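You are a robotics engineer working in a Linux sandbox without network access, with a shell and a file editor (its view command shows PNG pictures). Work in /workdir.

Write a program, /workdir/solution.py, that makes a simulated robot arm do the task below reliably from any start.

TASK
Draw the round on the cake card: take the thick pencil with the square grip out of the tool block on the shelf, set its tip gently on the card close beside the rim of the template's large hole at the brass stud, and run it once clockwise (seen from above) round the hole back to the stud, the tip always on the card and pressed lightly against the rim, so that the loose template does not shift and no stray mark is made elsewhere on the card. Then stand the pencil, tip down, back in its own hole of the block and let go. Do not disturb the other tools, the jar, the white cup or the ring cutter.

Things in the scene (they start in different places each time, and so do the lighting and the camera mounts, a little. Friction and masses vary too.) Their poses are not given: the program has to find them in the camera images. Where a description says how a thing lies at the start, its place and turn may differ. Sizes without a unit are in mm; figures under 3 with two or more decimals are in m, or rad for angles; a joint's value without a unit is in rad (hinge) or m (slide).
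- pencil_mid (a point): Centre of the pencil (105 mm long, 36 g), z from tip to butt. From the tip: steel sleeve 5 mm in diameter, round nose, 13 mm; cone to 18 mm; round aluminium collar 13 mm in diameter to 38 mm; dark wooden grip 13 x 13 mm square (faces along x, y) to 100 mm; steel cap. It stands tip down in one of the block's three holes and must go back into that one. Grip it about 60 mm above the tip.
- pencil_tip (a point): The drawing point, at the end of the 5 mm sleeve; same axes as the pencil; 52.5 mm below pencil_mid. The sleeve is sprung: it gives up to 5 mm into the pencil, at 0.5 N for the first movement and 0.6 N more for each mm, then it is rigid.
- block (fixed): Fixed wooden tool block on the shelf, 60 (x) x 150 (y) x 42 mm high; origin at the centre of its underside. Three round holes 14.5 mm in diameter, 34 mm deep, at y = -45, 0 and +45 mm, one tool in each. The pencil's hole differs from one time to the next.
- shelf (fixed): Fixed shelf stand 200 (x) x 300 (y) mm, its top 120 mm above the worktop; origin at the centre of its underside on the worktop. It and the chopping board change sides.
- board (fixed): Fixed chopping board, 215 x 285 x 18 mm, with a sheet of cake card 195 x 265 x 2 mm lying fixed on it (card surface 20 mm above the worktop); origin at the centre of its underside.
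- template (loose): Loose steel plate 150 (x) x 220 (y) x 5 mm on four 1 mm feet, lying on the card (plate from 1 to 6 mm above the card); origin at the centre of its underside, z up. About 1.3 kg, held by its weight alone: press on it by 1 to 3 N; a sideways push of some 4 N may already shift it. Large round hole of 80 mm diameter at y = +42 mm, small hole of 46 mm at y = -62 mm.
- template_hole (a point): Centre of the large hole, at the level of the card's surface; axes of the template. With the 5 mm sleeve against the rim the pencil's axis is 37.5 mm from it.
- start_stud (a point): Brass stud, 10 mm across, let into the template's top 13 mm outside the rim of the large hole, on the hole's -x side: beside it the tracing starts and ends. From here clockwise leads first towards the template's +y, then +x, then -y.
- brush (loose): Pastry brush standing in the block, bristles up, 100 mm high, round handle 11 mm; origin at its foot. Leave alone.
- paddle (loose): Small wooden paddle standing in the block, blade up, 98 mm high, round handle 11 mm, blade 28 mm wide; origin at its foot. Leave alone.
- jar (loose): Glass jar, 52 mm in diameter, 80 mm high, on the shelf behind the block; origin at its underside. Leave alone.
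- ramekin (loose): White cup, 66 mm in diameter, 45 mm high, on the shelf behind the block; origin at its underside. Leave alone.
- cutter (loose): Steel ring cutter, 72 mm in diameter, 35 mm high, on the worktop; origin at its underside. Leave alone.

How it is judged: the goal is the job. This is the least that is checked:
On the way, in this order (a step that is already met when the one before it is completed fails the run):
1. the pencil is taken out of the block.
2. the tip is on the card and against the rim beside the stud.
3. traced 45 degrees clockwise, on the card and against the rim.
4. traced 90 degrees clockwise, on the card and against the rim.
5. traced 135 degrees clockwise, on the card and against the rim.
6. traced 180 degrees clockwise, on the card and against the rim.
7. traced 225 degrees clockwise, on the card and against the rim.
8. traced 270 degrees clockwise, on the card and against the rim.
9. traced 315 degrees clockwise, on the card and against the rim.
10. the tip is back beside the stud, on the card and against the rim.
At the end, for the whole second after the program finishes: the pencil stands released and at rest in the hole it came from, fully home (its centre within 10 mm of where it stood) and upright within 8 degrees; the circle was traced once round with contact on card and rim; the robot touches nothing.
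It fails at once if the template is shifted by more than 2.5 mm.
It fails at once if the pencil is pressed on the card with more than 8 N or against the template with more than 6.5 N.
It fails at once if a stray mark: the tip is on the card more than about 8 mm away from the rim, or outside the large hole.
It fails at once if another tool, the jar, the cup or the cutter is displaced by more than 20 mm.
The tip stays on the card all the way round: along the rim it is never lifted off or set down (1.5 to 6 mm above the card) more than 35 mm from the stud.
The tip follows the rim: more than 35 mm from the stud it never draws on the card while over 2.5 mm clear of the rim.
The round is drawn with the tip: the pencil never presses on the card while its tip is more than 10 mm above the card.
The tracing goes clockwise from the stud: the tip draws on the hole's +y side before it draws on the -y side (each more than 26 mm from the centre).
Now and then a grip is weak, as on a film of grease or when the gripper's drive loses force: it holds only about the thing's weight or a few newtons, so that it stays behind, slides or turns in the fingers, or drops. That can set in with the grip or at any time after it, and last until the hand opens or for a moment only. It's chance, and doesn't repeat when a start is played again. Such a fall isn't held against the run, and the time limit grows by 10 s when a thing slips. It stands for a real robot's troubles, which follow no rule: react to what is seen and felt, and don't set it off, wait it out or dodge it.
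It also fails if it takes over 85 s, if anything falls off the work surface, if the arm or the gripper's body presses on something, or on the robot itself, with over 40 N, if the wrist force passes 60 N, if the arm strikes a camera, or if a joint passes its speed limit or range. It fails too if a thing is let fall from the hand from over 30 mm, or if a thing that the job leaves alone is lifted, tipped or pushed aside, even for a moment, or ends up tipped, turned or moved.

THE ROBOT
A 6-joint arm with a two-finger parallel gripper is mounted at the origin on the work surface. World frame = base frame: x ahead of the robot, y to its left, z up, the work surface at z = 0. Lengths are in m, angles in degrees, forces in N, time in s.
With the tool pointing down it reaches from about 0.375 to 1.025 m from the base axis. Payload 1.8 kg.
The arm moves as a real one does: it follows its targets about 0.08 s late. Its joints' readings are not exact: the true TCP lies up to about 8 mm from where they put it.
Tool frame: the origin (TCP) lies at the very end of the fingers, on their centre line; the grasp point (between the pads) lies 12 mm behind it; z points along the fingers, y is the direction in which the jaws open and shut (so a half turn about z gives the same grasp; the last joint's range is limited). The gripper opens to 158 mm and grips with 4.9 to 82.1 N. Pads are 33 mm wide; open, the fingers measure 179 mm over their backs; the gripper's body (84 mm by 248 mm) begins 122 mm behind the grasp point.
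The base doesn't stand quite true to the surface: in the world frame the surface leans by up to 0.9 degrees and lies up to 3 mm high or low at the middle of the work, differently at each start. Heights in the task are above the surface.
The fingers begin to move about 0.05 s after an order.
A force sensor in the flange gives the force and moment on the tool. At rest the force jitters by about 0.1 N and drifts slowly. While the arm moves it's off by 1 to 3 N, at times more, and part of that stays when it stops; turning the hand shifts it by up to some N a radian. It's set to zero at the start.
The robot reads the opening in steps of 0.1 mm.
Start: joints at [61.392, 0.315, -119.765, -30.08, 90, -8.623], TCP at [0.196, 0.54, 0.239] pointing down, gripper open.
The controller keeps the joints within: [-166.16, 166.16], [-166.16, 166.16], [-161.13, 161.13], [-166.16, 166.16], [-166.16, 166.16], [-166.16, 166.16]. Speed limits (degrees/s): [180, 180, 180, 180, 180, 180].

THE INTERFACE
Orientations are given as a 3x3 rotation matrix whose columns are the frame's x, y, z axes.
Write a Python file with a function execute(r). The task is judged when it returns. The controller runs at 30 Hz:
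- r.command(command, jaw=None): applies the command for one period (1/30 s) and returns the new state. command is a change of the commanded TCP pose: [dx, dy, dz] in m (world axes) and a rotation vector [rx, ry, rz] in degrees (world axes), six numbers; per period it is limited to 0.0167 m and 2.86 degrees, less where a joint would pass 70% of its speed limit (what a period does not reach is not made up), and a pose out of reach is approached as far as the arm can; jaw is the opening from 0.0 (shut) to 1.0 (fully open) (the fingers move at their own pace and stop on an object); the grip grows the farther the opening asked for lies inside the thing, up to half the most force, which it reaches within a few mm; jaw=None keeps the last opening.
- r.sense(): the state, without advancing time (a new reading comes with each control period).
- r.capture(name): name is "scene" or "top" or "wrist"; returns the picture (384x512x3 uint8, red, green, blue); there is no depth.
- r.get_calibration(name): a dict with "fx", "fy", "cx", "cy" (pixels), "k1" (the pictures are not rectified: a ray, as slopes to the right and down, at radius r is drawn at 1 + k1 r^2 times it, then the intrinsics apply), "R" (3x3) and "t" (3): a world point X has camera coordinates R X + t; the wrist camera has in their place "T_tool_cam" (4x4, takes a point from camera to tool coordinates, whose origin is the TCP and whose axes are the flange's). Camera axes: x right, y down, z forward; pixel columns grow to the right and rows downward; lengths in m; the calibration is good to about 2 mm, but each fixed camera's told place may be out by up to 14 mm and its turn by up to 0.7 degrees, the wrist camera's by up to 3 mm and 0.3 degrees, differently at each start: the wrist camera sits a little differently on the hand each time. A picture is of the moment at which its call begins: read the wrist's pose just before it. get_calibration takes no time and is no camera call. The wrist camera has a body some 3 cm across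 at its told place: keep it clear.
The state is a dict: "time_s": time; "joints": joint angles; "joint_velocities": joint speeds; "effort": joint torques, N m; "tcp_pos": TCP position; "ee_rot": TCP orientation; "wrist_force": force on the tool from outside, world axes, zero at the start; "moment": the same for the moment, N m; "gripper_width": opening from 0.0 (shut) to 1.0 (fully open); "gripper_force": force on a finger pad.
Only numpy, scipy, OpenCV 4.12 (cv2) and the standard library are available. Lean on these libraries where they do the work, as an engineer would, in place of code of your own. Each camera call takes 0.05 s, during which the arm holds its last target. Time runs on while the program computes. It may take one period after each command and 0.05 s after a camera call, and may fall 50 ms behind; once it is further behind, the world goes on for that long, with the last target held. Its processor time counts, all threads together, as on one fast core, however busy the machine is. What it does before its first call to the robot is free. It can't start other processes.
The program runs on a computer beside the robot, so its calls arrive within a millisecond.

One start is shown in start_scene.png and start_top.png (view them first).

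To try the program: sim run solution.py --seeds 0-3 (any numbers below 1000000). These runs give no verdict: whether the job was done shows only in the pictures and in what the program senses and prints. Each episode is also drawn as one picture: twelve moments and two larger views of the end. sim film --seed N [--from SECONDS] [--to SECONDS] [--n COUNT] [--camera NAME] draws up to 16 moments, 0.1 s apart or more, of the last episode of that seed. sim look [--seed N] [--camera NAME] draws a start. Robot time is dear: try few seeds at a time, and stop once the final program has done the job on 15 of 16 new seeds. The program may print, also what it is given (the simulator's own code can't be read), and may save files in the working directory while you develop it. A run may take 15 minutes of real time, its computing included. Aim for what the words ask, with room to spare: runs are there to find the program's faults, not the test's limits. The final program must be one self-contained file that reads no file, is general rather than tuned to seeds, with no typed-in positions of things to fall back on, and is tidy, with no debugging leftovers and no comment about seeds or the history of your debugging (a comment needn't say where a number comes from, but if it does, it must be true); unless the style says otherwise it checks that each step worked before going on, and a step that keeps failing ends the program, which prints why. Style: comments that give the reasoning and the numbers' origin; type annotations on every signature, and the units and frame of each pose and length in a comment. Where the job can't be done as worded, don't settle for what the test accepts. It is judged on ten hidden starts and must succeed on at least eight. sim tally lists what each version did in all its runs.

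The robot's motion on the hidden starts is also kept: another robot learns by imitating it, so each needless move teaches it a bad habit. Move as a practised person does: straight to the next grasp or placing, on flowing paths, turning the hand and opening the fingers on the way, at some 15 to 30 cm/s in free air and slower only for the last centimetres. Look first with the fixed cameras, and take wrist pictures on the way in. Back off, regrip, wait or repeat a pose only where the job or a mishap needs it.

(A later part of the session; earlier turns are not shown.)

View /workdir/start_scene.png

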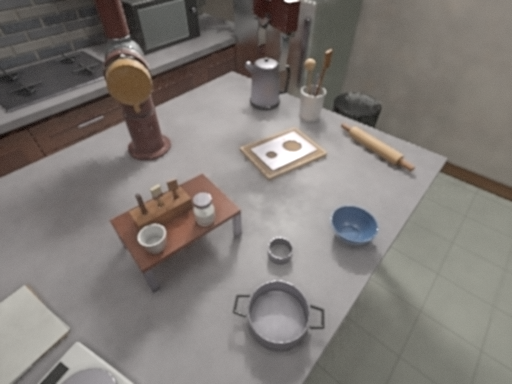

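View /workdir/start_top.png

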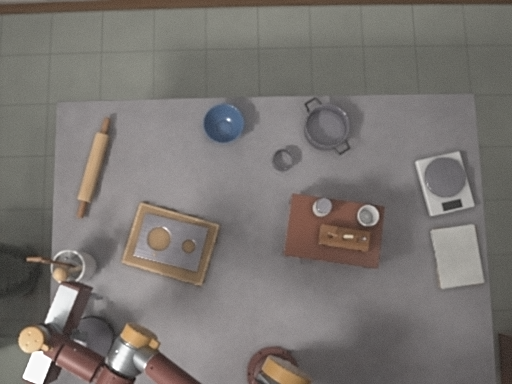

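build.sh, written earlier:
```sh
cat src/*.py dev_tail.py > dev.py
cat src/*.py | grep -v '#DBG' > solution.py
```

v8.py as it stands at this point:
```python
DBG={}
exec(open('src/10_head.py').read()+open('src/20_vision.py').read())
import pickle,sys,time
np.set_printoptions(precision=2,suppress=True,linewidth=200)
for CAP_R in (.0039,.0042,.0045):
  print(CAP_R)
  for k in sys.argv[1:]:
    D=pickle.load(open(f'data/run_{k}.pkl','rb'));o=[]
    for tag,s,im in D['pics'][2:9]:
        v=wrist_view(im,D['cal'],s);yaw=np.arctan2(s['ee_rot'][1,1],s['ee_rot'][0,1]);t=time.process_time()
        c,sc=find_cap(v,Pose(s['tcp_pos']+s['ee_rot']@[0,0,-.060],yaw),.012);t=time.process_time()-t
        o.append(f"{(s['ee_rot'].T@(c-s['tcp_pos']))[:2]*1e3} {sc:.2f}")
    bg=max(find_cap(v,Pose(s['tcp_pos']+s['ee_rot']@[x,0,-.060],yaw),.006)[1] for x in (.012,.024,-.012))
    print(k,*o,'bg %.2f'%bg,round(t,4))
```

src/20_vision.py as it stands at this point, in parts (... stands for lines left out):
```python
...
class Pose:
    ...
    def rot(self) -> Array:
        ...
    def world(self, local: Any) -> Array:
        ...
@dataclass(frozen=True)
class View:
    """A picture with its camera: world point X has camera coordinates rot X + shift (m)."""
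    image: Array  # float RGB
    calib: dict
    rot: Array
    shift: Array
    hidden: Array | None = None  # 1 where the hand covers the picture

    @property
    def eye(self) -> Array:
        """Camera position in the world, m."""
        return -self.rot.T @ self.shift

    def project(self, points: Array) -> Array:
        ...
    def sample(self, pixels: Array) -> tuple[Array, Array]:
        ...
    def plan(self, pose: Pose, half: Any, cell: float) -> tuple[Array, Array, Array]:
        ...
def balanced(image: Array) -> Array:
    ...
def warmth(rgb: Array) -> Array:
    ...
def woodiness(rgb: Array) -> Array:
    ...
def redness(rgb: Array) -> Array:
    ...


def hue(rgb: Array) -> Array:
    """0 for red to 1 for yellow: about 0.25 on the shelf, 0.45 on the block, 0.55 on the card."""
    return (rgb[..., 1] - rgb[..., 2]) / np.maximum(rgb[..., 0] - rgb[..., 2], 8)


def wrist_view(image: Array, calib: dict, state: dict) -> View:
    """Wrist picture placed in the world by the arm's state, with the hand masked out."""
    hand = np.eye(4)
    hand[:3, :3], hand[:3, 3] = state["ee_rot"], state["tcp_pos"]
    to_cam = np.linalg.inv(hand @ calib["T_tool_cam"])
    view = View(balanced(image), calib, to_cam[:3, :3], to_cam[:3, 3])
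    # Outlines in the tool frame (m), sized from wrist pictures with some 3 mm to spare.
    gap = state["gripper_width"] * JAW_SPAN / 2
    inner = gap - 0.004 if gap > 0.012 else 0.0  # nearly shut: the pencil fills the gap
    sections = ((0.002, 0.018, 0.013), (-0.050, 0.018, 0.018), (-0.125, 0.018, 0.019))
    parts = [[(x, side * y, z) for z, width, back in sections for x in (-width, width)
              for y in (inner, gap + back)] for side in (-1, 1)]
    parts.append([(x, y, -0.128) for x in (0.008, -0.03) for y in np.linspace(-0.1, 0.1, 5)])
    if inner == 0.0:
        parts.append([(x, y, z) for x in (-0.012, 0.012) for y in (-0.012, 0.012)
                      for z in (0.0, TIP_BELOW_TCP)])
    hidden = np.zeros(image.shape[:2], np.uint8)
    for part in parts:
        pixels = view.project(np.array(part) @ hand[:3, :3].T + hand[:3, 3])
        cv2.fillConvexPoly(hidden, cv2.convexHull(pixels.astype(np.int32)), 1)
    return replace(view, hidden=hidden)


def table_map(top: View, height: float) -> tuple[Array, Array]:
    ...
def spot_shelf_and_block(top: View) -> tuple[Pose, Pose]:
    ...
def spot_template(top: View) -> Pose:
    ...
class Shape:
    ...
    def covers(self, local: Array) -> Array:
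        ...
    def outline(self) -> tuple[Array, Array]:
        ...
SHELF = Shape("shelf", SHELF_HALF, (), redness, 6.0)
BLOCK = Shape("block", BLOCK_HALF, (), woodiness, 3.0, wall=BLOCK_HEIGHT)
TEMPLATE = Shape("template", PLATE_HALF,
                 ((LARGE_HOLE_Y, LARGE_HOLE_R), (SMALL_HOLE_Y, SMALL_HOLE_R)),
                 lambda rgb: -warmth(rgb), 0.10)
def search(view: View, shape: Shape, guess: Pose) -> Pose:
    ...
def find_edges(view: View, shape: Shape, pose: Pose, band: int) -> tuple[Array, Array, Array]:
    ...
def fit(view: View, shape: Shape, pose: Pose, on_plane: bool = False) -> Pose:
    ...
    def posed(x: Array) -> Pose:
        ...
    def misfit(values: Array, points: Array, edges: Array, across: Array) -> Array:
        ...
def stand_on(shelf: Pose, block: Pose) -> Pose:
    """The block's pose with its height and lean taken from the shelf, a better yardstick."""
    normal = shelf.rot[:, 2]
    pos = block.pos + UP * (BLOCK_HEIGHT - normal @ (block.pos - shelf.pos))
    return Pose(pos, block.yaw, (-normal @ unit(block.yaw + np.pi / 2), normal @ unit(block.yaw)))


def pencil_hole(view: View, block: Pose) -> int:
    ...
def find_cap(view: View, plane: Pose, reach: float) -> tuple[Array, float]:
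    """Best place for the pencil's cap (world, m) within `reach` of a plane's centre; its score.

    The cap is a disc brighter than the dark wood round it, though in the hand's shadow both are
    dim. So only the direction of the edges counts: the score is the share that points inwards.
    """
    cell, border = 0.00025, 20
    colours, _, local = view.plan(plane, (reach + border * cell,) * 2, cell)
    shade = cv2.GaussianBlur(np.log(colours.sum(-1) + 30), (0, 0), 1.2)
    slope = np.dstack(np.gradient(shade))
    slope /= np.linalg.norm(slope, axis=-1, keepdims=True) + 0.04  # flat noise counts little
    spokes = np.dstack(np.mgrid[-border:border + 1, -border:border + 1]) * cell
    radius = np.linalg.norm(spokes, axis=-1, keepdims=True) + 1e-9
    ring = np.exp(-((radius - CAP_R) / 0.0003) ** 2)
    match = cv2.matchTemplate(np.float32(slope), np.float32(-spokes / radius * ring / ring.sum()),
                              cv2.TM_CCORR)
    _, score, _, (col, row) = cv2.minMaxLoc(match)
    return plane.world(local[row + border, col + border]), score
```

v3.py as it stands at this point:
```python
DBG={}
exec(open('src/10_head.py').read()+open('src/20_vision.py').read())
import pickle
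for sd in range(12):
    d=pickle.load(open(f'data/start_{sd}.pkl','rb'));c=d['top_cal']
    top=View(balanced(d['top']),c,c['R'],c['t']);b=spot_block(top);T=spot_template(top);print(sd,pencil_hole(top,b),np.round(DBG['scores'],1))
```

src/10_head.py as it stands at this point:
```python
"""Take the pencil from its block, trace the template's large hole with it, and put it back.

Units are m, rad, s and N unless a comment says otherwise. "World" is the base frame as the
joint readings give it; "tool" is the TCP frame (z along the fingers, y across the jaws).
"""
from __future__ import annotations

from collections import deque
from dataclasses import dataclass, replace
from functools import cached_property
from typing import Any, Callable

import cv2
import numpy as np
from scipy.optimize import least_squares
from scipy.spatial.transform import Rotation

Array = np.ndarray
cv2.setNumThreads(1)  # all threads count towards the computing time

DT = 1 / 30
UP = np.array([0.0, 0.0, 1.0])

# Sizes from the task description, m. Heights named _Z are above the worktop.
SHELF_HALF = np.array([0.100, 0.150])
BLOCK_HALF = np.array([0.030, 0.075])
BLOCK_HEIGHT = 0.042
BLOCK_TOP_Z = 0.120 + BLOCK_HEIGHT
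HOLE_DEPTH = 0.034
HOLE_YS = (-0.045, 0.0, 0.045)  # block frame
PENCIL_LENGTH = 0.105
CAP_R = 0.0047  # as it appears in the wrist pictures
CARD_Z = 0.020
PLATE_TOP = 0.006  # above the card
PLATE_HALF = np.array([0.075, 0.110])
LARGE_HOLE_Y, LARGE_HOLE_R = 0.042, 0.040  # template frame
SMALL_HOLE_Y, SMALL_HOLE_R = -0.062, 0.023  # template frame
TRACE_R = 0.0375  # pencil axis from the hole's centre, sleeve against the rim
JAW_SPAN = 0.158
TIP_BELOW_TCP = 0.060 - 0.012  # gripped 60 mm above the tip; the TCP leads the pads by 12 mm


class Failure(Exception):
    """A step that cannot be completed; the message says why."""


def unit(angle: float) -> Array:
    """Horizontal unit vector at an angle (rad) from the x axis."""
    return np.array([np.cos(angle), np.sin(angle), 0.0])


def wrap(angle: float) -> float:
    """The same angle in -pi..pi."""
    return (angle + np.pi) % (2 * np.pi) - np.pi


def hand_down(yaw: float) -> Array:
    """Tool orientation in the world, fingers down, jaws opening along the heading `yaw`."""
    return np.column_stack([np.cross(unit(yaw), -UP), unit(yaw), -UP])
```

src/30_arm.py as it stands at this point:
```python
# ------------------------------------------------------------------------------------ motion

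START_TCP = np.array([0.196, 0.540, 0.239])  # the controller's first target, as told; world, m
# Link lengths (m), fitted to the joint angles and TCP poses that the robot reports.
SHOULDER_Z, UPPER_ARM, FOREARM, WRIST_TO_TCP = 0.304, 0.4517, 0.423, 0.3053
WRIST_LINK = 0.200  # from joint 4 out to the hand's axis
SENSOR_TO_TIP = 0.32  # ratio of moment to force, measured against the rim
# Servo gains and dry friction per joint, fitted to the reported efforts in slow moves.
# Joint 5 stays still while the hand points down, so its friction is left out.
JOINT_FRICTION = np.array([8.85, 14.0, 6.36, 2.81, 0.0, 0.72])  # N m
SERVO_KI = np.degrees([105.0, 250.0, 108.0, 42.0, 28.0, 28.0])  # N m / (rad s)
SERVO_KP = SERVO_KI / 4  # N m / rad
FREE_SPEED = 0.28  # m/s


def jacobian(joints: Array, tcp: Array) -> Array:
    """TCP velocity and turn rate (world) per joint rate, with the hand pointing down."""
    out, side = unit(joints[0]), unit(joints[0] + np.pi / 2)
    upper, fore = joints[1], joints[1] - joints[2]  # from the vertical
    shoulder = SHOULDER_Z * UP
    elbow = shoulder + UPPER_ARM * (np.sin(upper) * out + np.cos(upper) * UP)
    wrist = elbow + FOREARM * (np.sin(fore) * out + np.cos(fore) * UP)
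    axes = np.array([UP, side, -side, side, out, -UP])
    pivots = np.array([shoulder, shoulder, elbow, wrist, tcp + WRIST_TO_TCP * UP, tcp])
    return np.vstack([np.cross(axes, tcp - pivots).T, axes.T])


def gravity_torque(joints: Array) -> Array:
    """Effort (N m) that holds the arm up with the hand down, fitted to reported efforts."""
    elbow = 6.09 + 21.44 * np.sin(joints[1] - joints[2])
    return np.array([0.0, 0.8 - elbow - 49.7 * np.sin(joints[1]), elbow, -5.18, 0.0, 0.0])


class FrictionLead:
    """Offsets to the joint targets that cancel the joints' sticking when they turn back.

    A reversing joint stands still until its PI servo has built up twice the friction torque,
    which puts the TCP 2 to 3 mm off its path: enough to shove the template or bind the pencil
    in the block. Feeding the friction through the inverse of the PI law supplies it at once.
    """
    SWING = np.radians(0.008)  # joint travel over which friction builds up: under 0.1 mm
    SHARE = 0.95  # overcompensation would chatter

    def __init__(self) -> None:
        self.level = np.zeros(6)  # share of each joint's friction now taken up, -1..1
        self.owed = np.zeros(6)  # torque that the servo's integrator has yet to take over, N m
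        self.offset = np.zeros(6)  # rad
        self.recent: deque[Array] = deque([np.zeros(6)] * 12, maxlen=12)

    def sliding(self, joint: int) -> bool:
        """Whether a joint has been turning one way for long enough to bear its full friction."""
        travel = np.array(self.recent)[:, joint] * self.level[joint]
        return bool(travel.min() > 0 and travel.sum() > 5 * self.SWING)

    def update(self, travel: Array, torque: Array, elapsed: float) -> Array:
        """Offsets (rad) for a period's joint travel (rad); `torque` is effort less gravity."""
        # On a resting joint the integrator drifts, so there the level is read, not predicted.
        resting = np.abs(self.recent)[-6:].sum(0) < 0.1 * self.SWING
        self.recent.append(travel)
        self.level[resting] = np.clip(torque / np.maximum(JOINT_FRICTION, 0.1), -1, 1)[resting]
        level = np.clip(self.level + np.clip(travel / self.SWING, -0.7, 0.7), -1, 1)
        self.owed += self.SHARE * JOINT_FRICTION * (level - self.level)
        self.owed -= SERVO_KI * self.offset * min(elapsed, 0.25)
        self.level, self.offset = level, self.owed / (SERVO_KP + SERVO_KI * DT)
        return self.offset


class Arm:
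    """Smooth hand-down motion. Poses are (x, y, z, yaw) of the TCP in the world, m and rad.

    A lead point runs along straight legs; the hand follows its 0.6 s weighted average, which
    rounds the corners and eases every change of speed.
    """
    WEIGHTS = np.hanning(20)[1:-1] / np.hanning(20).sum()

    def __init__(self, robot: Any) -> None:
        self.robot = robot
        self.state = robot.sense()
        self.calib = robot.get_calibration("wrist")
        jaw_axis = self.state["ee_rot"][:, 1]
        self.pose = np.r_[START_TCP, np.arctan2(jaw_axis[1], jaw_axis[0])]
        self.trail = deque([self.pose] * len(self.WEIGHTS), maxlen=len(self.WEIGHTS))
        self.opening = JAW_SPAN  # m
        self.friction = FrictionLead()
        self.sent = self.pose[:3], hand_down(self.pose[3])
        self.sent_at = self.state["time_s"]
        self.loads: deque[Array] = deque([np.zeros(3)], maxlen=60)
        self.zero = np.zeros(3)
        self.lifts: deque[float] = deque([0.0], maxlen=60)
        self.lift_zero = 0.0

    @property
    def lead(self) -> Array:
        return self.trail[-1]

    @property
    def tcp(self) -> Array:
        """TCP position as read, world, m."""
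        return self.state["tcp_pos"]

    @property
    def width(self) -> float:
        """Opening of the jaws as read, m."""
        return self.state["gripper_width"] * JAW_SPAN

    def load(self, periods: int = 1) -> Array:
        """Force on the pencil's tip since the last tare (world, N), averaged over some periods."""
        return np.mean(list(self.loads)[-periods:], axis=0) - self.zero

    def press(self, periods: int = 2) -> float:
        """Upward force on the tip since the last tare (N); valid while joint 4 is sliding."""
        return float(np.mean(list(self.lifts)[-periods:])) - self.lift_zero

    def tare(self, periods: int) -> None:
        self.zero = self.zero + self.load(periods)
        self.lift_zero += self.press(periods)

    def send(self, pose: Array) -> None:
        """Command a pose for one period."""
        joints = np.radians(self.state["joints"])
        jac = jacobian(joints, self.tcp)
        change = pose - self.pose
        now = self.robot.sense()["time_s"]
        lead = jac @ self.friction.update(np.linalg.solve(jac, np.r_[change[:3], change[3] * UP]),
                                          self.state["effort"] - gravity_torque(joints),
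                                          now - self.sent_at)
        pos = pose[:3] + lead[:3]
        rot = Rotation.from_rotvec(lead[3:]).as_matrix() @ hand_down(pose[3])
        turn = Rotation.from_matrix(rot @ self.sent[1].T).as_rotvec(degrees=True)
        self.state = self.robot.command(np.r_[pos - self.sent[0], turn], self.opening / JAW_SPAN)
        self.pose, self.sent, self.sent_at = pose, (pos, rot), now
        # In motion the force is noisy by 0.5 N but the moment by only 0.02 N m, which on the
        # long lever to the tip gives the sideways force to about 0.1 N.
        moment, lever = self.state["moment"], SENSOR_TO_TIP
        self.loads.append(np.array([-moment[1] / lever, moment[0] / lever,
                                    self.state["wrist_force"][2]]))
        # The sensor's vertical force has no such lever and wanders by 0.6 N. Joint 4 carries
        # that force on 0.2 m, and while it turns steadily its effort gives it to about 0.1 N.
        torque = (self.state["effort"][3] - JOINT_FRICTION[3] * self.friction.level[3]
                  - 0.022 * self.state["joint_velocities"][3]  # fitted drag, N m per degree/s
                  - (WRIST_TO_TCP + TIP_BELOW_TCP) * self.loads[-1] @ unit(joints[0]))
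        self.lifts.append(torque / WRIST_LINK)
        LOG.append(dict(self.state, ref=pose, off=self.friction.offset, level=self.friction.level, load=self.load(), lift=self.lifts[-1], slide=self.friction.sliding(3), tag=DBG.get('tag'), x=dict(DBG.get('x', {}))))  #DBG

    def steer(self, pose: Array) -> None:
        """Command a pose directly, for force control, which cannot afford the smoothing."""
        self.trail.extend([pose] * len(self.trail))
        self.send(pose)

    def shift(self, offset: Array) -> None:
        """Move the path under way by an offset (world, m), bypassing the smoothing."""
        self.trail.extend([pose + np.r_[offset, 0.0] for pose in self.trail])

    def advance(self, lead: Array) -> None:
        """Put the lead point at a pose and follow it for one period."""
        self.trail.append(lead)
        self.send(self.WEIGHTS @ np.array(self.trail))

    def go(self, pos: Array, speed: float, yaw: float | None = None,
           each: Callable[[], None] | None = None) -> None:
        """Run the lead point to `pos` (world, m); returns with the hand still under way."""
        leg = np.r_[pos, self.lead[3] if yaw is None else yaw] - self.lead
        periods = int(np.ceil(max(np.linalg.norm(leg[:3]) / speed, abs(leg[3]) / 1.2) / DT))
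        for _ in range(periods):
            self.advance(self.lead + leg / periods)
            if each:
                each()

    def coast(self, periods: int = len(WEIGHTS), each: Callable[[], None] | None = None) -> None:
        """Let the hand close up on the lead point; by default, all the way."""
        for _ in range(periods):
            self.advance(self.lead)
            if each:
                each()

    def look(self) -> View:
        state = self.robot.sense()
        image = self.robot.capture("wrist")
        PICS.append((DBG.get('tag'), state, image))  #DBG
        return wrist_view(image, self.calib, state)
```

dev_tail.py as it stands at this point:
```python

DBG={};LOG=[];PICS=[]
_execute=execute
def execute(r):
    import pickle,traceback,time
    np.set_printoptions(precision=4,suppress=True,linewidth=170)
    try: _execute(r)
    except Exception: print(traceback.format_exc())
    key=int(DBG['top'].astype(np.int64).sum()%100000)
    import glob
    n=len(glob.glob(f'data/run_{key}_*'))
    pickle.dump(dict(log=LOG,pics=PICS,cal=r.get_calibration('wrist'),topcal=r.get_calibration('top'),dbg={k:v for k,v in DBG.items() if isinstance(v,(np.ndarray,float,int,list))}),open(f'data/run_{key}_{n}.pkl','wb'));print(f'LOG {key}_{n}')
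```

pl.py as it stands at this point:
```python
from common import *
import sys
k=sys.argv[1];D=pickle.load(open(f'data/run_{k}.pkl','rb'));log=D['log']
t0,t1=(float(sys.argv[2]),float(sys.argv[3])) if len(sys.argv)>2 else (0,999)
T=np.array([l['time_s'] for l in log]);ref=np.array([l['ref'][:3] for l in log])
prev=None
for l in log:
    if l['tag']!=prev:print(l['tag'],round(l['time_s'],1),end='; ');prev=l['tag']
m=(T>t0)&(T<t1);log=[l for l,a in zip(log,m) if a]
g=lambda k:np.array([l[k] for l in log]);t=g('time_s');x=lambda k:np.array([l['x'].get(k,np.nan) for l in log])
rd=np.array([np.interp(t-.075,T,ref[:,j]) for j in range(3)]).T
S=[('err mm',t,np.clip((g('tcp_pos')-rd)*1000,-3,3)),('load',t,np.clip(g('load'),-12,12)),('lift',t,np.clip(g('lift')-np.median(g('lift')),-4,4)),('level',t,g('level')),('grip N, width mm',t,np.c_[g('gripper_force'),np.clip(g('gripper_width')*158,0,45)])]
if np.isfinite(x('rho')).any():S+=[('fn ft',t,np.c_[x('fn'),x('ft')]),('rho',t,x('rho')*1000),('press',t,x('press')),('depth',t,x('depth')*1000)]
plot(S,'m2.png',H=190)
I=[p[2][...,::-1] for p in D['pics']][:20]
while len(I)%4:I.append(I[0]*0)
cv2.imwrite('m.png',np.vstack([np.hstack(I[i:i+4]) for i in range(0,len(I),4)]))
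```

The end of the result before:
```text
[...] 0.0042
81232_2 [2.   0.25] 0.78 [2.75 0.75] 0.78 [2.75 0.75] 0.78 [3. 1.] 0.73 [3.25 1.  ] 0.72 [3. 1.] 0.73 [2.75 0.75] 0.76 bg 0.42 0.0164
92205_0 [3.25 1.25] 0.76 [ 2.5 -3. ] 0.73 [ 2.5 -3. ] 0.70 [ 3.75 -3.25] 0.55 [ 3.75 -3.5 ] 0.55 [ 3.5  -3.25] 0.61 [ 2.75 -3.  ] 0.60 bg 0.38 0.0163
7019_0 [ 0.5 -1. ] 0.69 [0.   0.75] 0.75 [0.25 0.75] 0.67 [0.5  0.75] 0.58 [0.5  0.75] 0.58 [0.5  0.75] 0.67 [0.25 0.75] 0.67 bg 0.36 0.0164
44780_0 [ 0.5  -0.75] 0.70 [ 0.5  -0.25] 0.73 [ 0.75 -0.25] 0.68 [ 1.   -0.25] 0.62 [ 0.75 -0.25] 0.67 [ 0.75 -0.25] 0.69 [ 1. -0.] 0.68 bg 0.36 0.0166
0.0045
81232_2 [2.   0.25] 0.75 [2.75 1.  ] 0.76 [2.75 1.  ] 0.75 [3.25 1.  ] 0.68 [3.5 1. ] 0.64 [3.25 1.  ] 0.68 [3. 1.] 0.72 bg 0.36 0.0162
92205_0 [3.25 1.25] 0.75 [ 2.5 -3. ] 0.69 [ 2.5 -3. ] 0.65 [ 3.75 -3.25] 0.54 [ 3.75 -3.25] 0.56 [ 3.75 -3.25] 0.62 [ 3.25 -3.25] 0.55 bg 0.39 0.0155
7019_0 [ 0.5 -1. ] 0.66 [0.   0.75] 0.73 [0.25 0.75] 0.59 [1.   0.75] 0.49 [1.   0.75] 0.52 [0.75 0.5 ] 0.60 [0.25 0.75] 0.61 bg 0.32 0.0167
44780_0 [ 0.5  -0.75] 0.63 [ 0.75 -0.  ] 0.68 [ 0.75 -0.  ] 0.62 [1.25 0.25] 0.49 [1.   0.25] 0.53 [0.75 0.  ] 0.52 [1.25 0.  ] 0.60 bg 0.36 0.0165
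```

```bash
cd /workdir; python3 - <<'E'
s=open('src/20_vision.py').read()
s=s.replace('''    ring = np.exp(-((radius - CAP_R) / 0.0003) ** 2)
''','''    # The side far from the camera borders on the background, which may be bright: leave it out.
    towards = ((view.eye - plane.pos) @ plane.rot)[[1, 0]]
    near = (spokes / radius) @ towards > -0.6 * np.linalg.norm(towards)
    ring = np.exp(-((radius - CAP_R) / 0.0003) ** 2) * near[..., None]
''')
open('src/20_vision.py','w').write(s)
E
python3 v8.py 81232_2 92205_0 7019_0 44780_0
```

```text
0.0039
81232_2 [2.25 0.25] 0.74 [3.25 0.75] 0.76 [3.25 0.75] 0.76 [3.25 0.75] 0.77 [3.25 0.75] 0.78 [3. 1.] 0.77 [3.25 0.75] 0.76 bg 0.45 0.0163
92205_0 [3.75 1.25] 0.71 [ 2.75 -3.  ] 0.74 [ 2.75 -3.  ] 0.74 [-5.25 -0.5 ] 0.66 [ 4.25 -3.5 ] 0.64 [ 4.25 -3.25] 0.69 [ 2.75 -3.  ] 0.73 bg 0.50 0.0167
7019_0 [ 1. -1.] 0.65 [0.5  0.75] 0.70 [0.25 0.75] 0.69 [0.25 0.75] 0.73 [0.25 0.75] 0.73 [0.5  0.75] 0.73 [0.5  0.75] 0.69 bg 0.41 0.0165
44780_0 [ 0.75 -1.  ] 0.70 [ 0.75 -0.25] 0.72 [ 0.75 -0.25] 0.72 [ 0.75 -0.25] 0.73 [ 0.75 -0.25] 0.74 [ 0.75 -0.5 ] 0.75 [ 0.75 -0.25] 0.72 bg 0.52 0.0166
0.0042
81232_2 [2.   0.25] 0.76 [3. 1.] 0.76 [3. 1.] 0.76 [2.75 1.  ] 0.78 [3. 1.] 0.79 [2.75 1.  ] 0.78 [3. 1.] 0.77 bg 0.39 0.0167
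92205_0 [3.25 1.25] 0.76 [ 2.25 -3.  ] 0.78 [ 2.25 -3.  ] 0.78 [ 2.25 -3.25] 0.67 [ 3.75 -3.25] 0.67 [ 3.75 -3.25] 0.75 [ 2.25 -3.  ] 0.78 bg 0.50 0.0165
7019_0 [ 0.5 -1. ] 0.70 [0.   0.75] 0.73 [0.   0.75] 0.74 [0.   0.75] 0.77 [0.   0.75] 0.76 [0.25 0.75] 0.77 [0.   0.75] 0.73 bg 0.38 0.0158
44780_0 [ 0.5  -0.75] 0.69 [ 0.5  -0.25] 0.73 [ 0.5  -0.25] 0.73 [ 0.5  -0.25] 0.71 [ 0.5  -0.25] 0.72 [ 0.5  -0.25] 0.72 [ 0.5  -0.25] 0.73 bg 0.47 0.0165
0.0045
81232_2 [1.75 0.25] 0.73 [2.75 1.  ] 0.74 [2.75 1.  ] 0.74 [2.75 1.  ] 0.76 [2.75 1.  ] 0.77 [2.5 1. ] 0.75 [2.75 1.  ] 0.74 bg 0.33 0.0167
92205_0 [3.   1.25] 0.76 [ 2. -3.] 0.78 [ 2. -3.] 0.79 [ 2. -3.] 0.69 [ 3.25 -3.25] 0.71 [ 3.25 -3.25] 0.78 [ 2. -3.] 0.78 bg 0.50 0.0149
7019_0 [ 0.25 -1.  ] 0.67 [-0.25  1.  ] 0.71 [-0.25  1.  ] 0.70 [-0.25  1.  ] 0.75 [-0.25  1.  ] 0.74 [0.   0.75] 0.75 [-0.25  1.  ] 0.70 bg 0.37 0.0167
44780_0 [ 0.25 -0.75] 0.64 [ 0.5 -0. ] 0.69 [ 0.5 -0. ] 0.69 [ 0.5 -0. ] 0.62 [ 0.25 -0.  ] 0.62 [0.25 0.  ] 0.62 [ 0.5 -0. ] 0.69 bg 0.47 0.0165
```

```bash
cd /workdir; sed -i 's/^CAP_R = 0.0047/CAP_R = 0.0043/' src/10_head.py
python3 - <<'E'
h=open('src/10_head.py').read()
h=h.replace('''def hand_down(yaw: float) -> Array:
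    """Tool orientation in the world, fingers down, jaws opening along the heading `yaw`."""
    return np.column_stack([np.cross(unit(yaw), -UP), unit(yaw), -UP])
''','''def hand(yaw: float, pitch: float) -> Array:
    """Tool orientation in the world: jaws along the heading `yaw`, fingers `pitch` from down."""
    down = np.column_stack([np.cross(unit(yaw), -UP), unit(yaw), -UP])
    return Rotation.from_rotvec(pitch * unit(yaw)).as_matrix() @ down
''').replace('''def unit(''','''class Slipped(Exception):
    """The pencil has moved in the fingers."""


def unit(''',1)
open('src/10_head.py','w').write(h)
s=open('src/20_vision.py').read()
s=s.replace('''    hidden: Array | None = None''','''    hand: Array | None = None  # 4x4 tool pose in the world, for a wrist picture
    hidden: Array | None = None''')
s=s.replace('''    hand = np.eye(4)
    hand[:3, :3], hand[:3, 3] = state["ee_rot"], state["tcp_pos"]
    to_cam = np.linalg.inv(hand @ calib''','''    tool = np.eye(4)
    tool[:3, :3], tool[:3, 3] = state["ee_rot"], state["tcp_pos"]
    to_cam = np.linalg.inv(tool @ calib''').replace("@ hand[:3, :3].T + hand[:3, 3]","@ tool[:3, :3].T + tool[:3, 3]").replace("    hand: Array | None = None  # 4x4 tool pose in the world, for a wrist picture\n","")
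s=s.replace('''def wrist_view(image: Array, calib: dict, state: dict) -> View:
    """Wrist picture placed in the world by the arm's state, with the hand masked out."""''','''def wrist_view(image: Array, calib: dict, state: dict) -> View:
    """Wrist picture placed in the world by the arm's state, with the hand masked out."""''')
s=s.replace('''    pos = block.pos + UP * (BLOCK_HEIGHT - normal''','''    # The shelf's colour fades out short of its edges, so it looks lower than it is: by 2.4 mm
    # on average, as found by touching the card with the pencil.
    pos = block.pos + UP * (BLOCK_HEIGHT + 0.0024 - normal''')
open('src/20_vision.py','w').write(s)
s=open('src/30_arm.py').read()
a=s.index('def jacobian');b=s.index('def gravity_torque')
s=s[:a]+'''def jacobian(state: dict) -> Array:
    """TCP velocity and turn rate (world) per joint rate."""
    joints, tcp, fingers = np.radians(state["joints"]), state["tcp_pos"], state["ee_rot"][:, 2]
    out, side = unit(joints[0]), unit(joints[0] + np.pi / 2)
    upper, fore, link = (np.sin(slope) * out + np.cos(slope) * UP
                         for slope in np.cumsum(joints[1:4] * [1, -1, 1]))
    shoulder = SHOULDER_Z * UP
    elbow = shoulder + UPPER_ARM * upper
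    axes = np.array([UP, side, -side, side, link, fingers])
    pivots = np.array([shoulder, shoulder, elbow, elbow + FOREARM * fore,
                       tcp - WRIST_TO_TCP * fingers, tcp])
    return np.vstack([np.cross(axes, tcp - pivots).T, axes.T])


def highest_yaw(pos: Array) -> float:
    """Largest heading of the jaws that keeps joint 6 within 160 degrees at a place (world, m)."""
    base = np.arctan2(pos[1], pos[0]) - np.arcsin(WRIST_SIDE / np.hypot(pos[0], pos[1]))
    return base + np.radians(70)  # with the hand down, joint 6 = joint 1 - yaw - 90 degrees


'''+s[b:]
s=s.replace("SENSOR_TO_TIP = 0.32","WRIST_SIDE = 0.0862  # from the arm's plane to the hand's axis\nSENSOR_TO_TIP = 0.32")
s=s.replace('Smooth hand-down motion. Poses are (x, y, z, yaw) of the TCP in the world, m and rad.','Smooth motion. Poses are (x, y, z, yaw, pitch) of the TCP in the world, m and rad.')
s=s.replace("np.arctan2(jaw_axis[1], jaw_axis[0])]","np.arctan2(jaw_axis[1], jaw_axis[0]), 0.0]").replace("hand_down(self.pose[3])","hand(*self.pose[3:])").replace("hand_down(pose[3])","hand(*pose[3:])")
s=s.replace("jacobian(joints, self.tcp)","jacobian(self.state)")
s=s.replace('''        now = self.robot.sense()["time_s"]
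        lead = jac @ self.friction.update(np.linalg.solve(jac, np.r_[change[:3], change[3] * UP]),
''','''        twist = np.r_[change[:3], change[3] * UP + change[4] * unit(pose[3])]
        now = self.robot.sense()["time_s"]
        lead = jac @ self.friction.update(np.linalg.solve(jac, twist),
''')
a=s.index('    def steer')
s=s[:a]+'''    def steer(self, pos: Array) -> None:
        """Command a position (world, m) directly: force control cannot afford the smoothing."""
        self.trail.extend([np.r_[pos, self.pose[3:]]] * len(self.trail))
        self.send(self.lead)

    def give_way(self) -> None:
        """Shift the path under way along a sideways force, so that nothing binds in the block."""
        force = self.load(2) * [1, 1, 0]
        size = np.linalg.norm(force)
        if size > 0.6:  # more than the noise in slow motion
            step = force / size * min(0.0015 * (size - 0.6), 0.006) * DT
            self.trail.extend([pose + np.r_[step, 0.0, 0.0] for pose in self.trail])

    def advance(self, lead: Array) -> None:
        """Put the lead point at a pose and follow it for one period."""
        self.trail.append(lead)
        self.send(self.WEIGHTS @ np.array(self.trail))

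    def go(self, pos: Array, speed: float, angles: Any = None,
           each: Callable[[], None] | None = None) -> None:
        """Run the lead point to `pos` (world, m) and (yaw, pitch); returns with the hand moving."""
        leg = np.r_[pos, self.lead[3:] if angles is None else angles] - self.lead
        duration = max(np.linalg.norm(leg[:3]) / speed, np.linalg.norm(leg[3:]) / TURN_SPEED)
        periods = int(np.ceil(duration / DT))
        for _ in range(periods):
            self.advance(self.lead + leg / periods)
            if each:
                each()

    def coast(self, periods: int = len(WEIGHTS), each: Callable[[], None] | None = None) -> None:
        """Let the hand close up on the lead point; by default, all the way."""
        for _ in range(periods):
            self.advance(self.lead)
            if each:
                each()

    def look(self) -> View:
        """Take a wrist picture; `seen_from` keeps the arm's state at that moment."""
        self.seen_from = self.robot.sense()
        image = self.robot.capture("wrist")
        PICS.append((DBG.get('tag'), self.seen_from, image))  #DBG
        return wrist_view(image, self.calib, self.seen_from)


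'''
s=s.replace("FREE_SPEED = 0.28  # m/s","FREE_SPEED = 0.28  # m/s\nTURN_SPEED = 1.0  # rad/s").replace("self.state = robot.sense()","self.state = self.seen_from = robot.sense()")
open('src/30_arm.py','w').write(s)
E
cat > src/40_task.py <<'E'
# ------------------------------------------------------------------------------------ the job

CARD_FORCE = 1.9  # N: 2.3 mm of the sleeve's 5 mm of travel
RIM_FORCE = 1.8  # N: well inside the 1 to 3 N asked for, with room for the ripple
SLEEVE_PRELOAD, SLEEVE_RATE = 0.5, 600.0  # N, N/m
LANDING_R = 0.0347  # m from the hole's centre: 2.8 mm clear, for a tip known to some 2 mm
TURN_RATE = 0.36  # rad/s round the hole (13.5 mm/s)
CARRY_LIFT = 0.135  # m: takes the tip 35 mm above the other tools
FINGER_GAP = 0.034  # m: opening beside the pencil, 10 mm clear on each side
SLIP_LIMIT = 0.002  # m of cap movement; a change of light alone can shift it by 1.5 mm
CAP_SCORE = 0.55  # the cap scores 0.65 to 0.8 in wrist pictures, other places up to 0.5
TRIES = 3


class Job:
    """The whole task.

    All fine positions come from the wrist camera, the pencil's place in the hand included, so
    the errors of that camera's mount and of the joint readings largely cancel.
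    """

    def __init__(self, robot: Any) -> None:
        calib, image = robot.get_calibration("top"), robot.capture("top")
        DBG['top'] = image  #DBG
        top = View(balanced(image), calib, calib["R"], calib["t"])
        self.shelf, self.block = spot_shelf_and_block(top)
        if self.block.yaw > highest_yaw(self.block.pos):  # the same grasp, half a turn round
            self.block = replace(self.block, yaw=self.block.yaw - np.pi)
        self.hole = pencil_hole(top, self.block)
        self.plate = spot_template(top)
        self.arm = Arm(robot)
        self.foot = self.block.world([0, HOLE_YS[self.hole], -HOLE_DEPTH])  # world, m
        self.tip = np.array([0.0, 0.0, TIP_BELOW_TCP])  # tool frame, m
        self.cap = self.tip - PENCIL_LENGTH * UP  # tool frame, m
        self.lean = 0.0  # the hand's pitch that makes the held pencil upright, rad

    def run(self) -> None:
        self.approach_block()
        for _ in range(TRIES + 1):
            try:
                self.grip()
                self.lift_out()
                self.carry_to_card()
                self.touch_down()
                break
            except Slipped as slip:
                print(f"{slip}; standing it in its hole for a new grip")
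                self.put_back()
        else:
            self.withdraw()
            raise Failure("the pencil keeps slipping in the fingers")
        try:
            self.trace()
        finally:
            self.leave_card()
            self.put_back()
            self.withdraw()

    # -------------------------------------------------------------------------------- helpers

    def tcp_for(self, tip: Array, angles: Any = None) -> Array:
        """TCP position that puts the tip at a point (both world, m), at the given (yaw, pitch)."""
        return tip - hand(*(self.arm.lead[3:] if angles is None else angles)) @ self.tip

    def observe(self, measure: Callable[[View], None]) -> None:
        """Apply a measurement to a wrist picture, with a fresh picture if it fails."""
        for tries_left in reversed(range(TRIES)):
            try:
                return measure(self.arm.look())
            except Failure:
                if not tries_left:
                    raise
                self.arm.coast(6)

    def cap_in_hand(self, view: View, near: Array, reach: float) -> tuple[Array, float]:
        """The cap as seen within `reach` of a point, at that point's depth (tool frame, m)."""
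        tcp, rot = self.arm.seen_from["tcp_pos"], self.arm.seen_from["ee_rot"]
        plane = Pose(tcp + rot @ near, self.arm.pose[3])
        cap, score = find_cap(view, plane, reach)
        return rot.T @ (cap - tcp), score

    def moved_cap(self, view: View) -> Array | None:
        """Where the cap appears now (tool frame, m), or None if it has stayed in place."""
        _, stay = self.cap_in_hand(view, self.cap, SLIP_LIMIT)
        DBG.setdefault('stay', []).append(round(stay, 2))  #DBG
        if stay > CAP_SCORE + 0.05:
            return None
        cap, score = max((self.cap_in_hand(view, self.cap + slide * UP, 0.007)
                          for slide in (0.0, 0.018, 0.036)), key=lambda found: found[1])
        return cap if score > max(CAP_SCORE, stay + 0.08) else None

    def along_sight(self, point: Array, axis: int, value: float) -> Array:
        """The point on the same line of sight whose given coordinate is `value` (tool, m)."""
        sight = point - self.arm.calib["T_tool_cam"][:3, 3]
        return point + sight * (value - point[axis]) / sight[axis]

    def slid(self, view: View) -> bool:
        """Check the carried pencil; its weight can only have drawn it out along the fingers."""
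        cap = self.moved_cap(view)
        if cap is not None:
            slide = (self.along_sight(cap, 0, self.cap[0]) - self.cap)[2] * UP
            self.tip, self.cap = self.tip + slide, self.cap + slide
            print('slid', slide, self.arm.state['time_s'])  #DBG
        return cap is not None

    def check_held(self) -> None:
        if self.arm.width < 0.006:  # half the grip's thickness
            raise Failure("the pencil has dropped out of the fingers")

    def check_grip(self, view: View) -> None:
        self.check_held()
        if self.slid(view) or self.arm.state["gripper_force"] < 20:  # half the normal grip
            raise Slipped("the pencil is slipping")

    def over_shelf(self, away: Array) -> Array:
        """Tip position (world, m) on the way to `away` up to which the carry stays high."""
        run = (away - self.foot) * [1, 1, 0]
        return self.foot + CARRY_LIFT * UP + run * min(0.65, 0.2 / np.linalg.norm(run))

    def on_circle(self, angle: float, radius: float) -> Array:
        """Point on the card (world, m), `angle` clockwise from the stud round the large hole."""
        return self.plate.world([-radius * np.cos(angle), LARGE_HOLE_Y + radius * np.sin(angle),
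                                 -PLATE_TOP])

    # ---------------------------------------------------------------------- taking the pencil

    def locate_block(self, view: View) -> None:
        self.shelf = fit(view, SHELF, search(view, SHELF, self.shelf))
        block = search(view, BLOCK, stand_on(self.shelf, self.block))
        self.block = fit(view, BLOCK, block, on_plane=True)
        self.hole = pencil_hole(view, self.block)
        self.foot = self.block.world([0, HOLE_YS[self.hole], -HOLE_DEPTH])
        DBG['hole'] = self.hole  #DBG

    def standing_cap(self, view: View) -> Array:
        """Cap of the pencil standing in its hole (world, m); a lean of 4 degrees is 7 mm."""
        plane = replace(self.block, pos=self.foot + PENCIL_LENGTH * self.block.rot[:, 2])
        cap, score = find_cap(view, plane, 0.008)
        DBG.setdefault('standing', []).append(np.r_[(cap - plane.pos)[:2] * 1000, score].round(2).tolist())  #DBG
        if score < CAP_SCORE:
            raise Failure("the pencil is not seen standing in its hole")
        return cap

    def approach_block(self) -> None:
        """Sweep over to the pencil and sink round it, measuring on the way down."""
        arm = self.arm
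        DBG['tag'] = 'approach'  #DBG
        arm.opening = 0.090  # keeps the fingers out of the camera's view of the block
        above = self.foot + 0.21 * UP  # from here the camera sees the whole shelf
        halfway = (arm.lead[:3] + above) / 2
        halfway[:2] *= max(1.0, 0.45 / np.linalg.norm(halfway[:2]))  # stay within reach
        halfway[2] = above[2]
        arm.go(halfway, FREE_SPEED, ((arm.lead[3] + self.block.yaw) / 2, 0.0))
        arm.go(above, FREE_SPEED, (self.block.yaw, 0.0))
        arm.go(above - 0.04 * UP, 0.09)
        self.observe(self.locate_block)
        arm.opening = FINGER_GAP
        arm.go(self.foot + 0.13 * UP, 0.12, (self.block.yaw, 0.0))
        arm.go(self.foot + 0.10 * UP, 0.10)

        def centre_on_pencil(view: View) -> None:
            # The block and the cap place the pencil about equally well: take their mean.
            self.foot[:2] = (self.foot[:2] + self.standing_cap(view)[:2]) / 2

        self.observe(centre_on_pencil)
        arm.go(self.foot + 0.065 * UP, 0.10)

    def close_jaws(self) -> None:
        """Close gently over the last millimetres, letting the pencil centre the hand."""
        arm = self.arm
        for arm.opening in (0.026, 0.021, 0.018, 0.016, 0.015, 0.014, 0.013, 0.012, 0.011, 0.0):
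            arm.coast(1, arm.give_way)
        arm.coast(6, arm.give_way)

    def grip(self) -> None:
        arm = self.arm
        DBG['tag'] = 'grip'  #DBG
        arm.go(self.foot + TIP_BELOW_TCP * UP, 0.05, (self.block.yaw, 0.0))
        arm.coast(14)
        arm.tare(4)
        self.close_jaws()
        if not 0.011 < arm.width < 0.0145:
            raise Failure(f"the jaws closed to {arm.width * 1000:.1f} mm, not on the pencil")
        self.tip, self.lean = hand(*arm.pose[3:]).T @ (self.foot - arm.pose[:3]), 0.0

        def note_cap(view: View) -> None:
            self.cap, score = self.cap_in_hand(view, self.tip - PENCIL_LENGTH * UP, 0.008)
            if score < CAP_SCORE:
                raise Failure("the pencil's cap is not seen between the fingers")

        self.observe(note_cap)
        # The pads may have drawn the pencil aside, so the cap counts again.
        DBG['tip0'] = self.tip.copy(); DBG['cap'] = self.cap.copy()  #DBG
        self.tip[:2] = (self.tip[:2] + self.cap[:2]) / 2

    def lift_out(self) -> None:
        arm = self.arm
        DBG['tag'] = 'lift'  #DBG
        start = arm.lead[2]
        arm.go(arm.lead[:3] + 0.035 * UP, 0.06, each=arm.give_way)
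        # The hole has now centred the collar: this is the line to come back on.
        self.foot = np.r_[arm.lead[:2], start] + hand(*arm.lead[3:]) @ self.tip
        self.check_grip(arm.look())  # the hand trails the lead, so the tip is still in the hole
        arm.go(self.tcp_for(self.foot + CARRY_LIFT * UP), 0.2, each=self.check_held)

    # -------------------------------------------------------------------------------- drawing

    def carry_to_card(self) -> None:
        arm = self.arm
        DBG['tag'] = 'carry'  #DBG

        def sink(height: float, speed: float, angles: Any = None) -> None:
            tip = self.on_circle(0.0, LANDING_R) + height * UP
            arm.go(self.tcp_for(tip, angles), speed, angles, self.check_held)

        def locate_template(view: View) -> None:
            self.plate = fit(view, TEMPLATE, search(view, TEMPLATE, self.plate))

        def refine_template(view: View) -> None:
            self.check_grip(view)
            self.plate = fit(view, TEMPLATE, self.plate)

        arm.go(self.tcp_for(self.over_shelf(self.plate.pos)), FREE_SPEED, each=self.check_held)
        limit = min(highest_yaw(self.on_circle(angle, TRACE_R)) for angle in np.arange(0, 6.3, 0.5))
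        sink(0.13, FREE_SPEED, (min(arm.lead[3], limit), 0.0))
        sink(0.09, 0.10)
        self.observe(lambda view: (self.check_grip(view), locate_template(view)))
        sink(0.04, 0.12)
        sink(0.02, 0.05)
        self.observe(refine_template)

    def touch_down(self) -> None:
        """Lower the tip until the sleeve's spring is felt; that also gives the tip's true depth."""
        arm = self.arm
        DBG['tag'] = 'down'  #DBG
        goal = self.tcp_for(self.on_circle(0.0, LANDING_R))
        DBG['tip'] = self.tip.copy()  #DBG
        speed, armed = 0.05, False
        while True:
            self.check_held()
            height = arm.pose[2] - goal[2]
            speed = min(speed, max(3.5 * (height - 0.007), 0.011))
            if armed:
                if arm.press() > CARD_FORCE - 0.35 or arm.load(3)[2] > 4:
                    break
                if height < -0.010:  # 5 mm of doubt about the height, and the sleeve's travel
                    self.leave_card()
                    raise Slipped("the card does not push back on the pencil")
                speed = float(np.clip(0.006 * (CARD_FORCE + 0.2 - arm.press()), 0.002, 0.011))
            elif height < 0.006:  # steady by now, and still clear of the card
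                arm.tare(8)
                armed = True
            arm.steer(arm.pose[:3] + np.r_[0.15 * (goal - arm.pose[:3])[:2], -speed * DT])
        squeeze = np.clip((arm.press() - SLEEVE_PRELOAD) / SLEEVE_RATE, 0.0, 0.004)
        depth = self.tip[2] + arm.tcp[2] + squeeze - goal[2]
        DBG['touch'] = float(arm.tcp[2] + squeeze); print('touch err mm', round((depth - self.tip[2]) * 1000, 1))  #DBG
        # An error in depth had displaced cap and tip along the camera's line of sight.
        error = self.along_sight(self.cap, 2, depth - PENCIL_LENGTH) - self.cap
        self.foot = self.foot + hand(self.block.yaw, 0.0) @ error
        self.tip, self.cap = self.tip + error, self.cap + error

    def trace(self) -> None:
        """Slide out to the rim and once round it, holding the forces on rim and card."""
        arm = self.arm
        DBG['tag'] = 'rim'  #DBG
        radius = TRACE_R + 0.0004  # the hand gives that much under the rim's force
        end = 2 * np.pi + 0.1  # a little overlap closes the round
        offset = arm.pose[:3] - self.tcp_for(self.on_circle(0.0, radius))  # world, m
        angle = rate = 0.0
        on_rim, lost, regrips = False, 0.0, 0
        looked = arm.state["time_s"]
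        while angle < end:
            self.check_held()
            outward = unit(self.plate.yaw + np.pi - angle)
            rim = -arm.load() @ outward
            shortfall = RIM_FORCE - rim
            on_rim = on_rim or shortfall < 0.3
            if on_rim: DBG['tag'] = 'trace'  #DBG
            # The contact is 2 to 5 N/mm stiff and the arm 0.1 s late, which bounds the gain.
            # A lasting error also means that the centre is off along the path: learn that too.
            push = np.clip(0.002 * shortfall, -0.008, 0.003) * DT
            offset += push * (outward + 1.2 * rate / TURN_RATE * np.cross(outward, UP))
            if arm.friction.sliding(3):
                offset[2] -= 0.0012 * np.clip(CARD_FORCE - arm.press(), -1, 1) * DT
            # Ease off where the rim is pressed too hard or hardly at all, and before the end.
            wanted = TURN_RATE * np.clip(2.5 - 1.5 * abs(shortfall), 0.2, 1.0) * on_rim
            wanted = min(wanted, np.sqrt(0.8 * (end - angle)) + 0.02)
            rate += np.clip(wanted - rate, -1.0 * DT, 0.3 * DT)
            angle += rate * DT
            DBG['x'] = dict(rho=offset[:2].copy(), th=angle, fn=rim, ft=arm.load() @ np.cross(outward, UP), depth=-offset[2], press=arm.press() if arm.friction.sliding(3) else np.nan)  #DBG
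            arm.steer(self.tcp_for(self.on_circle(angle, radius)) + offset)

            # A weak grip shows first as a force that will not build up; a picture settles it.
            lost = lost + DT if shortfall > 0.6 or arm.load(6)[2] < 0.7 else 0.0
            weak = arm.state["gripper_force"] < 20
            if weak or (lost > 0.2 and arm.state["time_s"] > looked + (0.4 if on_rim else 1.5)):
                looked = arm.state["time_s"]
                if weak or self.moved_cap(arm.look()) is not None:
                    regrips += 1
                    if regrips > TRIES:
                        raise Failure("the pencil keeps slipping while it draws")
                    print("the pencil slipped while drawing; gripping it anew where it stands")
                    offset += self.regrip_on_card(outward)
                    on_rim, lost, rate = False, 0.0, 0.0
            if np.linalg.norm(offset[:2]) > 0.007 + 0.005 * regrips or rim > 5:
                raise Failure("the rim is not felt where it was seen")
        DBG['x'] = {}; print('offset', (hand(*arm.pose[3:]).T @ offset * 1000).round(1))  #DBG

    def regrip_on_card(self, outward: Array) -> Array:
        raise Failure("slip")

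    # --------------------------------------------------------------------- putting it back

    def leave_card(self) -> None:
        """Rise from the card, drawing in from the rim so as not to scrape it."""
        DBG['tag'] = 'back'  #DBG
        inward = (self.plate.world([0, LARGE_HOLE_Y, 0]) - self.arm.lead[:3]) * [1, 1, 0]
        self.arm.go(self.arm.lead[:3] + 0.008 * UP + 0.05 * inward, 0.04)

    def put_back(self) -> None:
        """Stand the pencil in its hole, from wherever it is held, and open the fingers."""
        arm = self.arm
        DBG['tag'] = 'back'  #DBG
        angles = (self.block.yaw, self.lean)
        tip = arm.lead[:3] + hand(*arm.lead[3:]) @ self.tip
        if np.linalg.norm((tip - self.foot)[:2]) > 0.02:
            tip[2] = max(tip[2], self.plate.pos[2] + 0.11)
            arm.go(self.tcp_for(tip), 0.2, each=self.check_held)
            arm.go(self.tcp_for(self.over_shelf(tip), angles), FREE_SPEED, angles, self.check_held)
            for height, speed in ((CARRY_LIFT, FREE_SPEED), (0.085, 0.15), (0.06, 0.08)):
                arm.go(self.tcp_for(self.foot + height * UP), speed, each=self.check_held)
            self.slid(arm.look())
        DBG['tag'] = 'insert'  #DBG
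        arm.go(self.tcp_for(self.foot + 0.03 * UP), 0.07)
        arm.tare(5)
        arm.go(self.tcp_for(self.foot), 0.045, each=arm.give_way)
        arm.coast(14, arm.give_way)
        arm.opening = FINGER_GAP
        arm.coast(5)

    def withdraw(self) -> None:
        """Rise clear of the tools and make sure that the pencil has stayed in its hole."""
        DBG['tag'] = 'withdraw'  #DBG
        self.arm.go(self.arm.lead[:3] + 0.08 * UP, 0.18)
        self.arm.coast()
        self.observe(self.standing_cap)


def execute(r: Any) -> None:
    try:
        Job(r).run()
    except Failure as reason:
        print(f"stopped: {reason}")
    else:
        print("done: the round is drawn and the pencil is back in its hole")
E
cat > dev_tail.py <<'E'

DBG={};LOG=[];PICS=[]
_execute=execute
def execute(r):
    import pickle,traceback,glob
    np.set_printoptions(precision=4,suppress=True,linewidth=170)
    try: _execute(WRAP(r) if 'WRAP' in globals() else r)
    except Exception: print(traceback.format_exc())
    key=int(DBG['top'].astype(np.int64).sum()%100000)
    n=len(glob.glob(f'data/run_{key}_*'))
    pickle.dump(dict(log=LOG,pics=PICS,cal=r.get_calibration('wrist'),topcal=r.get_calibration('top'),dbg={k:v for k,v in DBG.items() if isinstance(v,(np.ndarray,float,int,list))}),open(f'data/run_{key}_{n}.pkl','wb'))
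    tr=[l for l in LOG if l['tag']=='trace' and l['x']]
    if tr:
        fn=np.array([l['x']['fn'] for l in tr]);lat=np.array([np.linalg.norm(l['load'][:2]) for l in tr]);fz=np.convolve([l['load'][2] for l in tr],np.ones(9)/9,'valid')
        print('rim min/1%%/99%%/max %.2f %.2f %.2f %.2f  lat max %.2f  Fz %.1f %.1f %.1f'%(fn.min(),*np.percentile(fn,[1,99]),fn.max(),lat.max(),fz.min(),fz.mean(),fz.max()),'rim s %.1f'%(sum(l['tag']=='rim' for l in LOG)/30))
        T=[]
        for tag,s,im in PICS:
            if tag=='carry':T=[(s,im)]
            if tag=='back0':T.append((s,im))
        if len(T)>1:
            P=[fit(v,TEMPLATE,search(v,TEMPLATE,DBG['plate'])) for v in [wrist_view(im,r.get_calibration('wrist'),s) for s,im in T]]
            print('template moved mm',((P[-1].pos-P[0].pos)*1e3).round(1),'deg %.2f'%np.degrees(P[-1].yaw-P[0].yaw))
    print('stay',DBG.get('stay'),'standing',DBG.get('standing'));print(f'LOG {key}_{n}')
_lc=Job.leave_card
def _lc2(self):
    DBG['tag']='back0';DBG['plate']=self.plate;self.arm.look();_lc(self)
Job.leave_card=_lc2
E
sed -i "s/x=lambda k:np.array(\[l\['x'\].get(k,np.nan) for l in log\])/x=lambda k:np.array([l['x'].get(k,np.nan*np.ones(2) if k=='rho' else np.nan) for l in log])/" pl.py
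sh build.sh; sim run dev.py --seeds 1,4,5,6 2>&1 | grep -v drawn
```

```text
seed 1: ran (42.7 s, 0.52 s of it while the program computed)
  peaks (forces smoothed over 0.04 s; joint_speed as a share of its limit): {'wrist_N': 4.27, 'joint_speed': 0.22}
  printed:
    touch err mm -0.9
    offset [-0.1  1.2  1.9]
    rim min/1%/99%/max 0.69 1.00 2.53 2.64  lat max 2.98  Fz 0.0 0.8 1.5 rim s 1.2
    template moved mm [-0.1  0.2 -0.2] deg 0.05
    stay [0.78, 0.69, 0.68, 0.72, 0.73, 0.72, 0.73, 0.72, 0.73, 0.72, 0.72, 0.68, 0.69, 0.69, 0.7, 0.71, 0.71, 0.72, 0.74, 0.74, 0.73, 0.73, 0.78] standing [[1.27, 0.97, 0.72], [0.18, 2.79, 0.72]]
    LOG 92205_1
seed 4: ran (39.35 s, 0.47 s of it while the program computed)
  peaks (forces smoothed over 0.04 s; joint_speed as a share of its limit): {'wrist_N': 3.0, 'joint_speed': 0.19}
  printed:
    touch err mm 0.1
    offset [0.7 0.3 2. ]
    rim min/1%/99%/max 0.68 0.91 2.38 2.49  lat max 2.63  Fz 0.4 1.3 2.1 rim s 1.4
    template moved mm [0.1 0.2 0.3] deg -0.05
    stay [0.71, 0.71, 0.71, 0.69, 0.72, 0.71, 0.7, 0.7, 0.7, 0.7, 0.72] standing [[0.05, 0.25, 0.69], [-3.97, 0.52, 0.7]]
    LOG 96530_0
seed 5: ran (39.38 s, 0.75 s of it while the program computed)
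  peaks (forces smoothed over 0.04 s; joint_speed as a share of its limit): {'wrist_N': 3.29, 'joint_speed': 0.24}
  printed:
    touch err mm 6.1
    offset [-2.8  1.5  2.6]
    rim min/1%/99%/max 0.67 1.01 2.43 2.49  lat max 2.84  Fz 0.6 1.5 2.4 rim s 1.2
    template moved mm [ 0.   0.2 -0. ] deg 0.04
    stay [0.78, 0.79, 0.79, 0.77] standing [[-0.05, 2.75, 0.73], [0.97, 1.77, 0.76]]
    LOG 44400_0
seed 6: ran (40.1 s, 0.82 s of it while the program computed)
  peaks (forces smoothed over 0.04 s; joint_speed as a share of its limit): {'wrist_N': 3.18, 'joint_speed': 0.2}
  printed:
    touch err mm 0.2
    offset [-0.2  0.5  1.8]
    rim min/1%/99%/max 0.48 0.86 2.42 2.64  lat max 2.87  Fz 0.2 1.4 2.1 rim s 1.4
    template moved mm [0.2 0.2 0. ] deg 0.01
    stay [0.72, 0.78, 0.77, 0.79, 0.74, 0.76, 0.73] standing [[0.29, 0.48, 0.71], [-0.63, -1.71, 0.72]]
    LOG 9732_0
4 run
```

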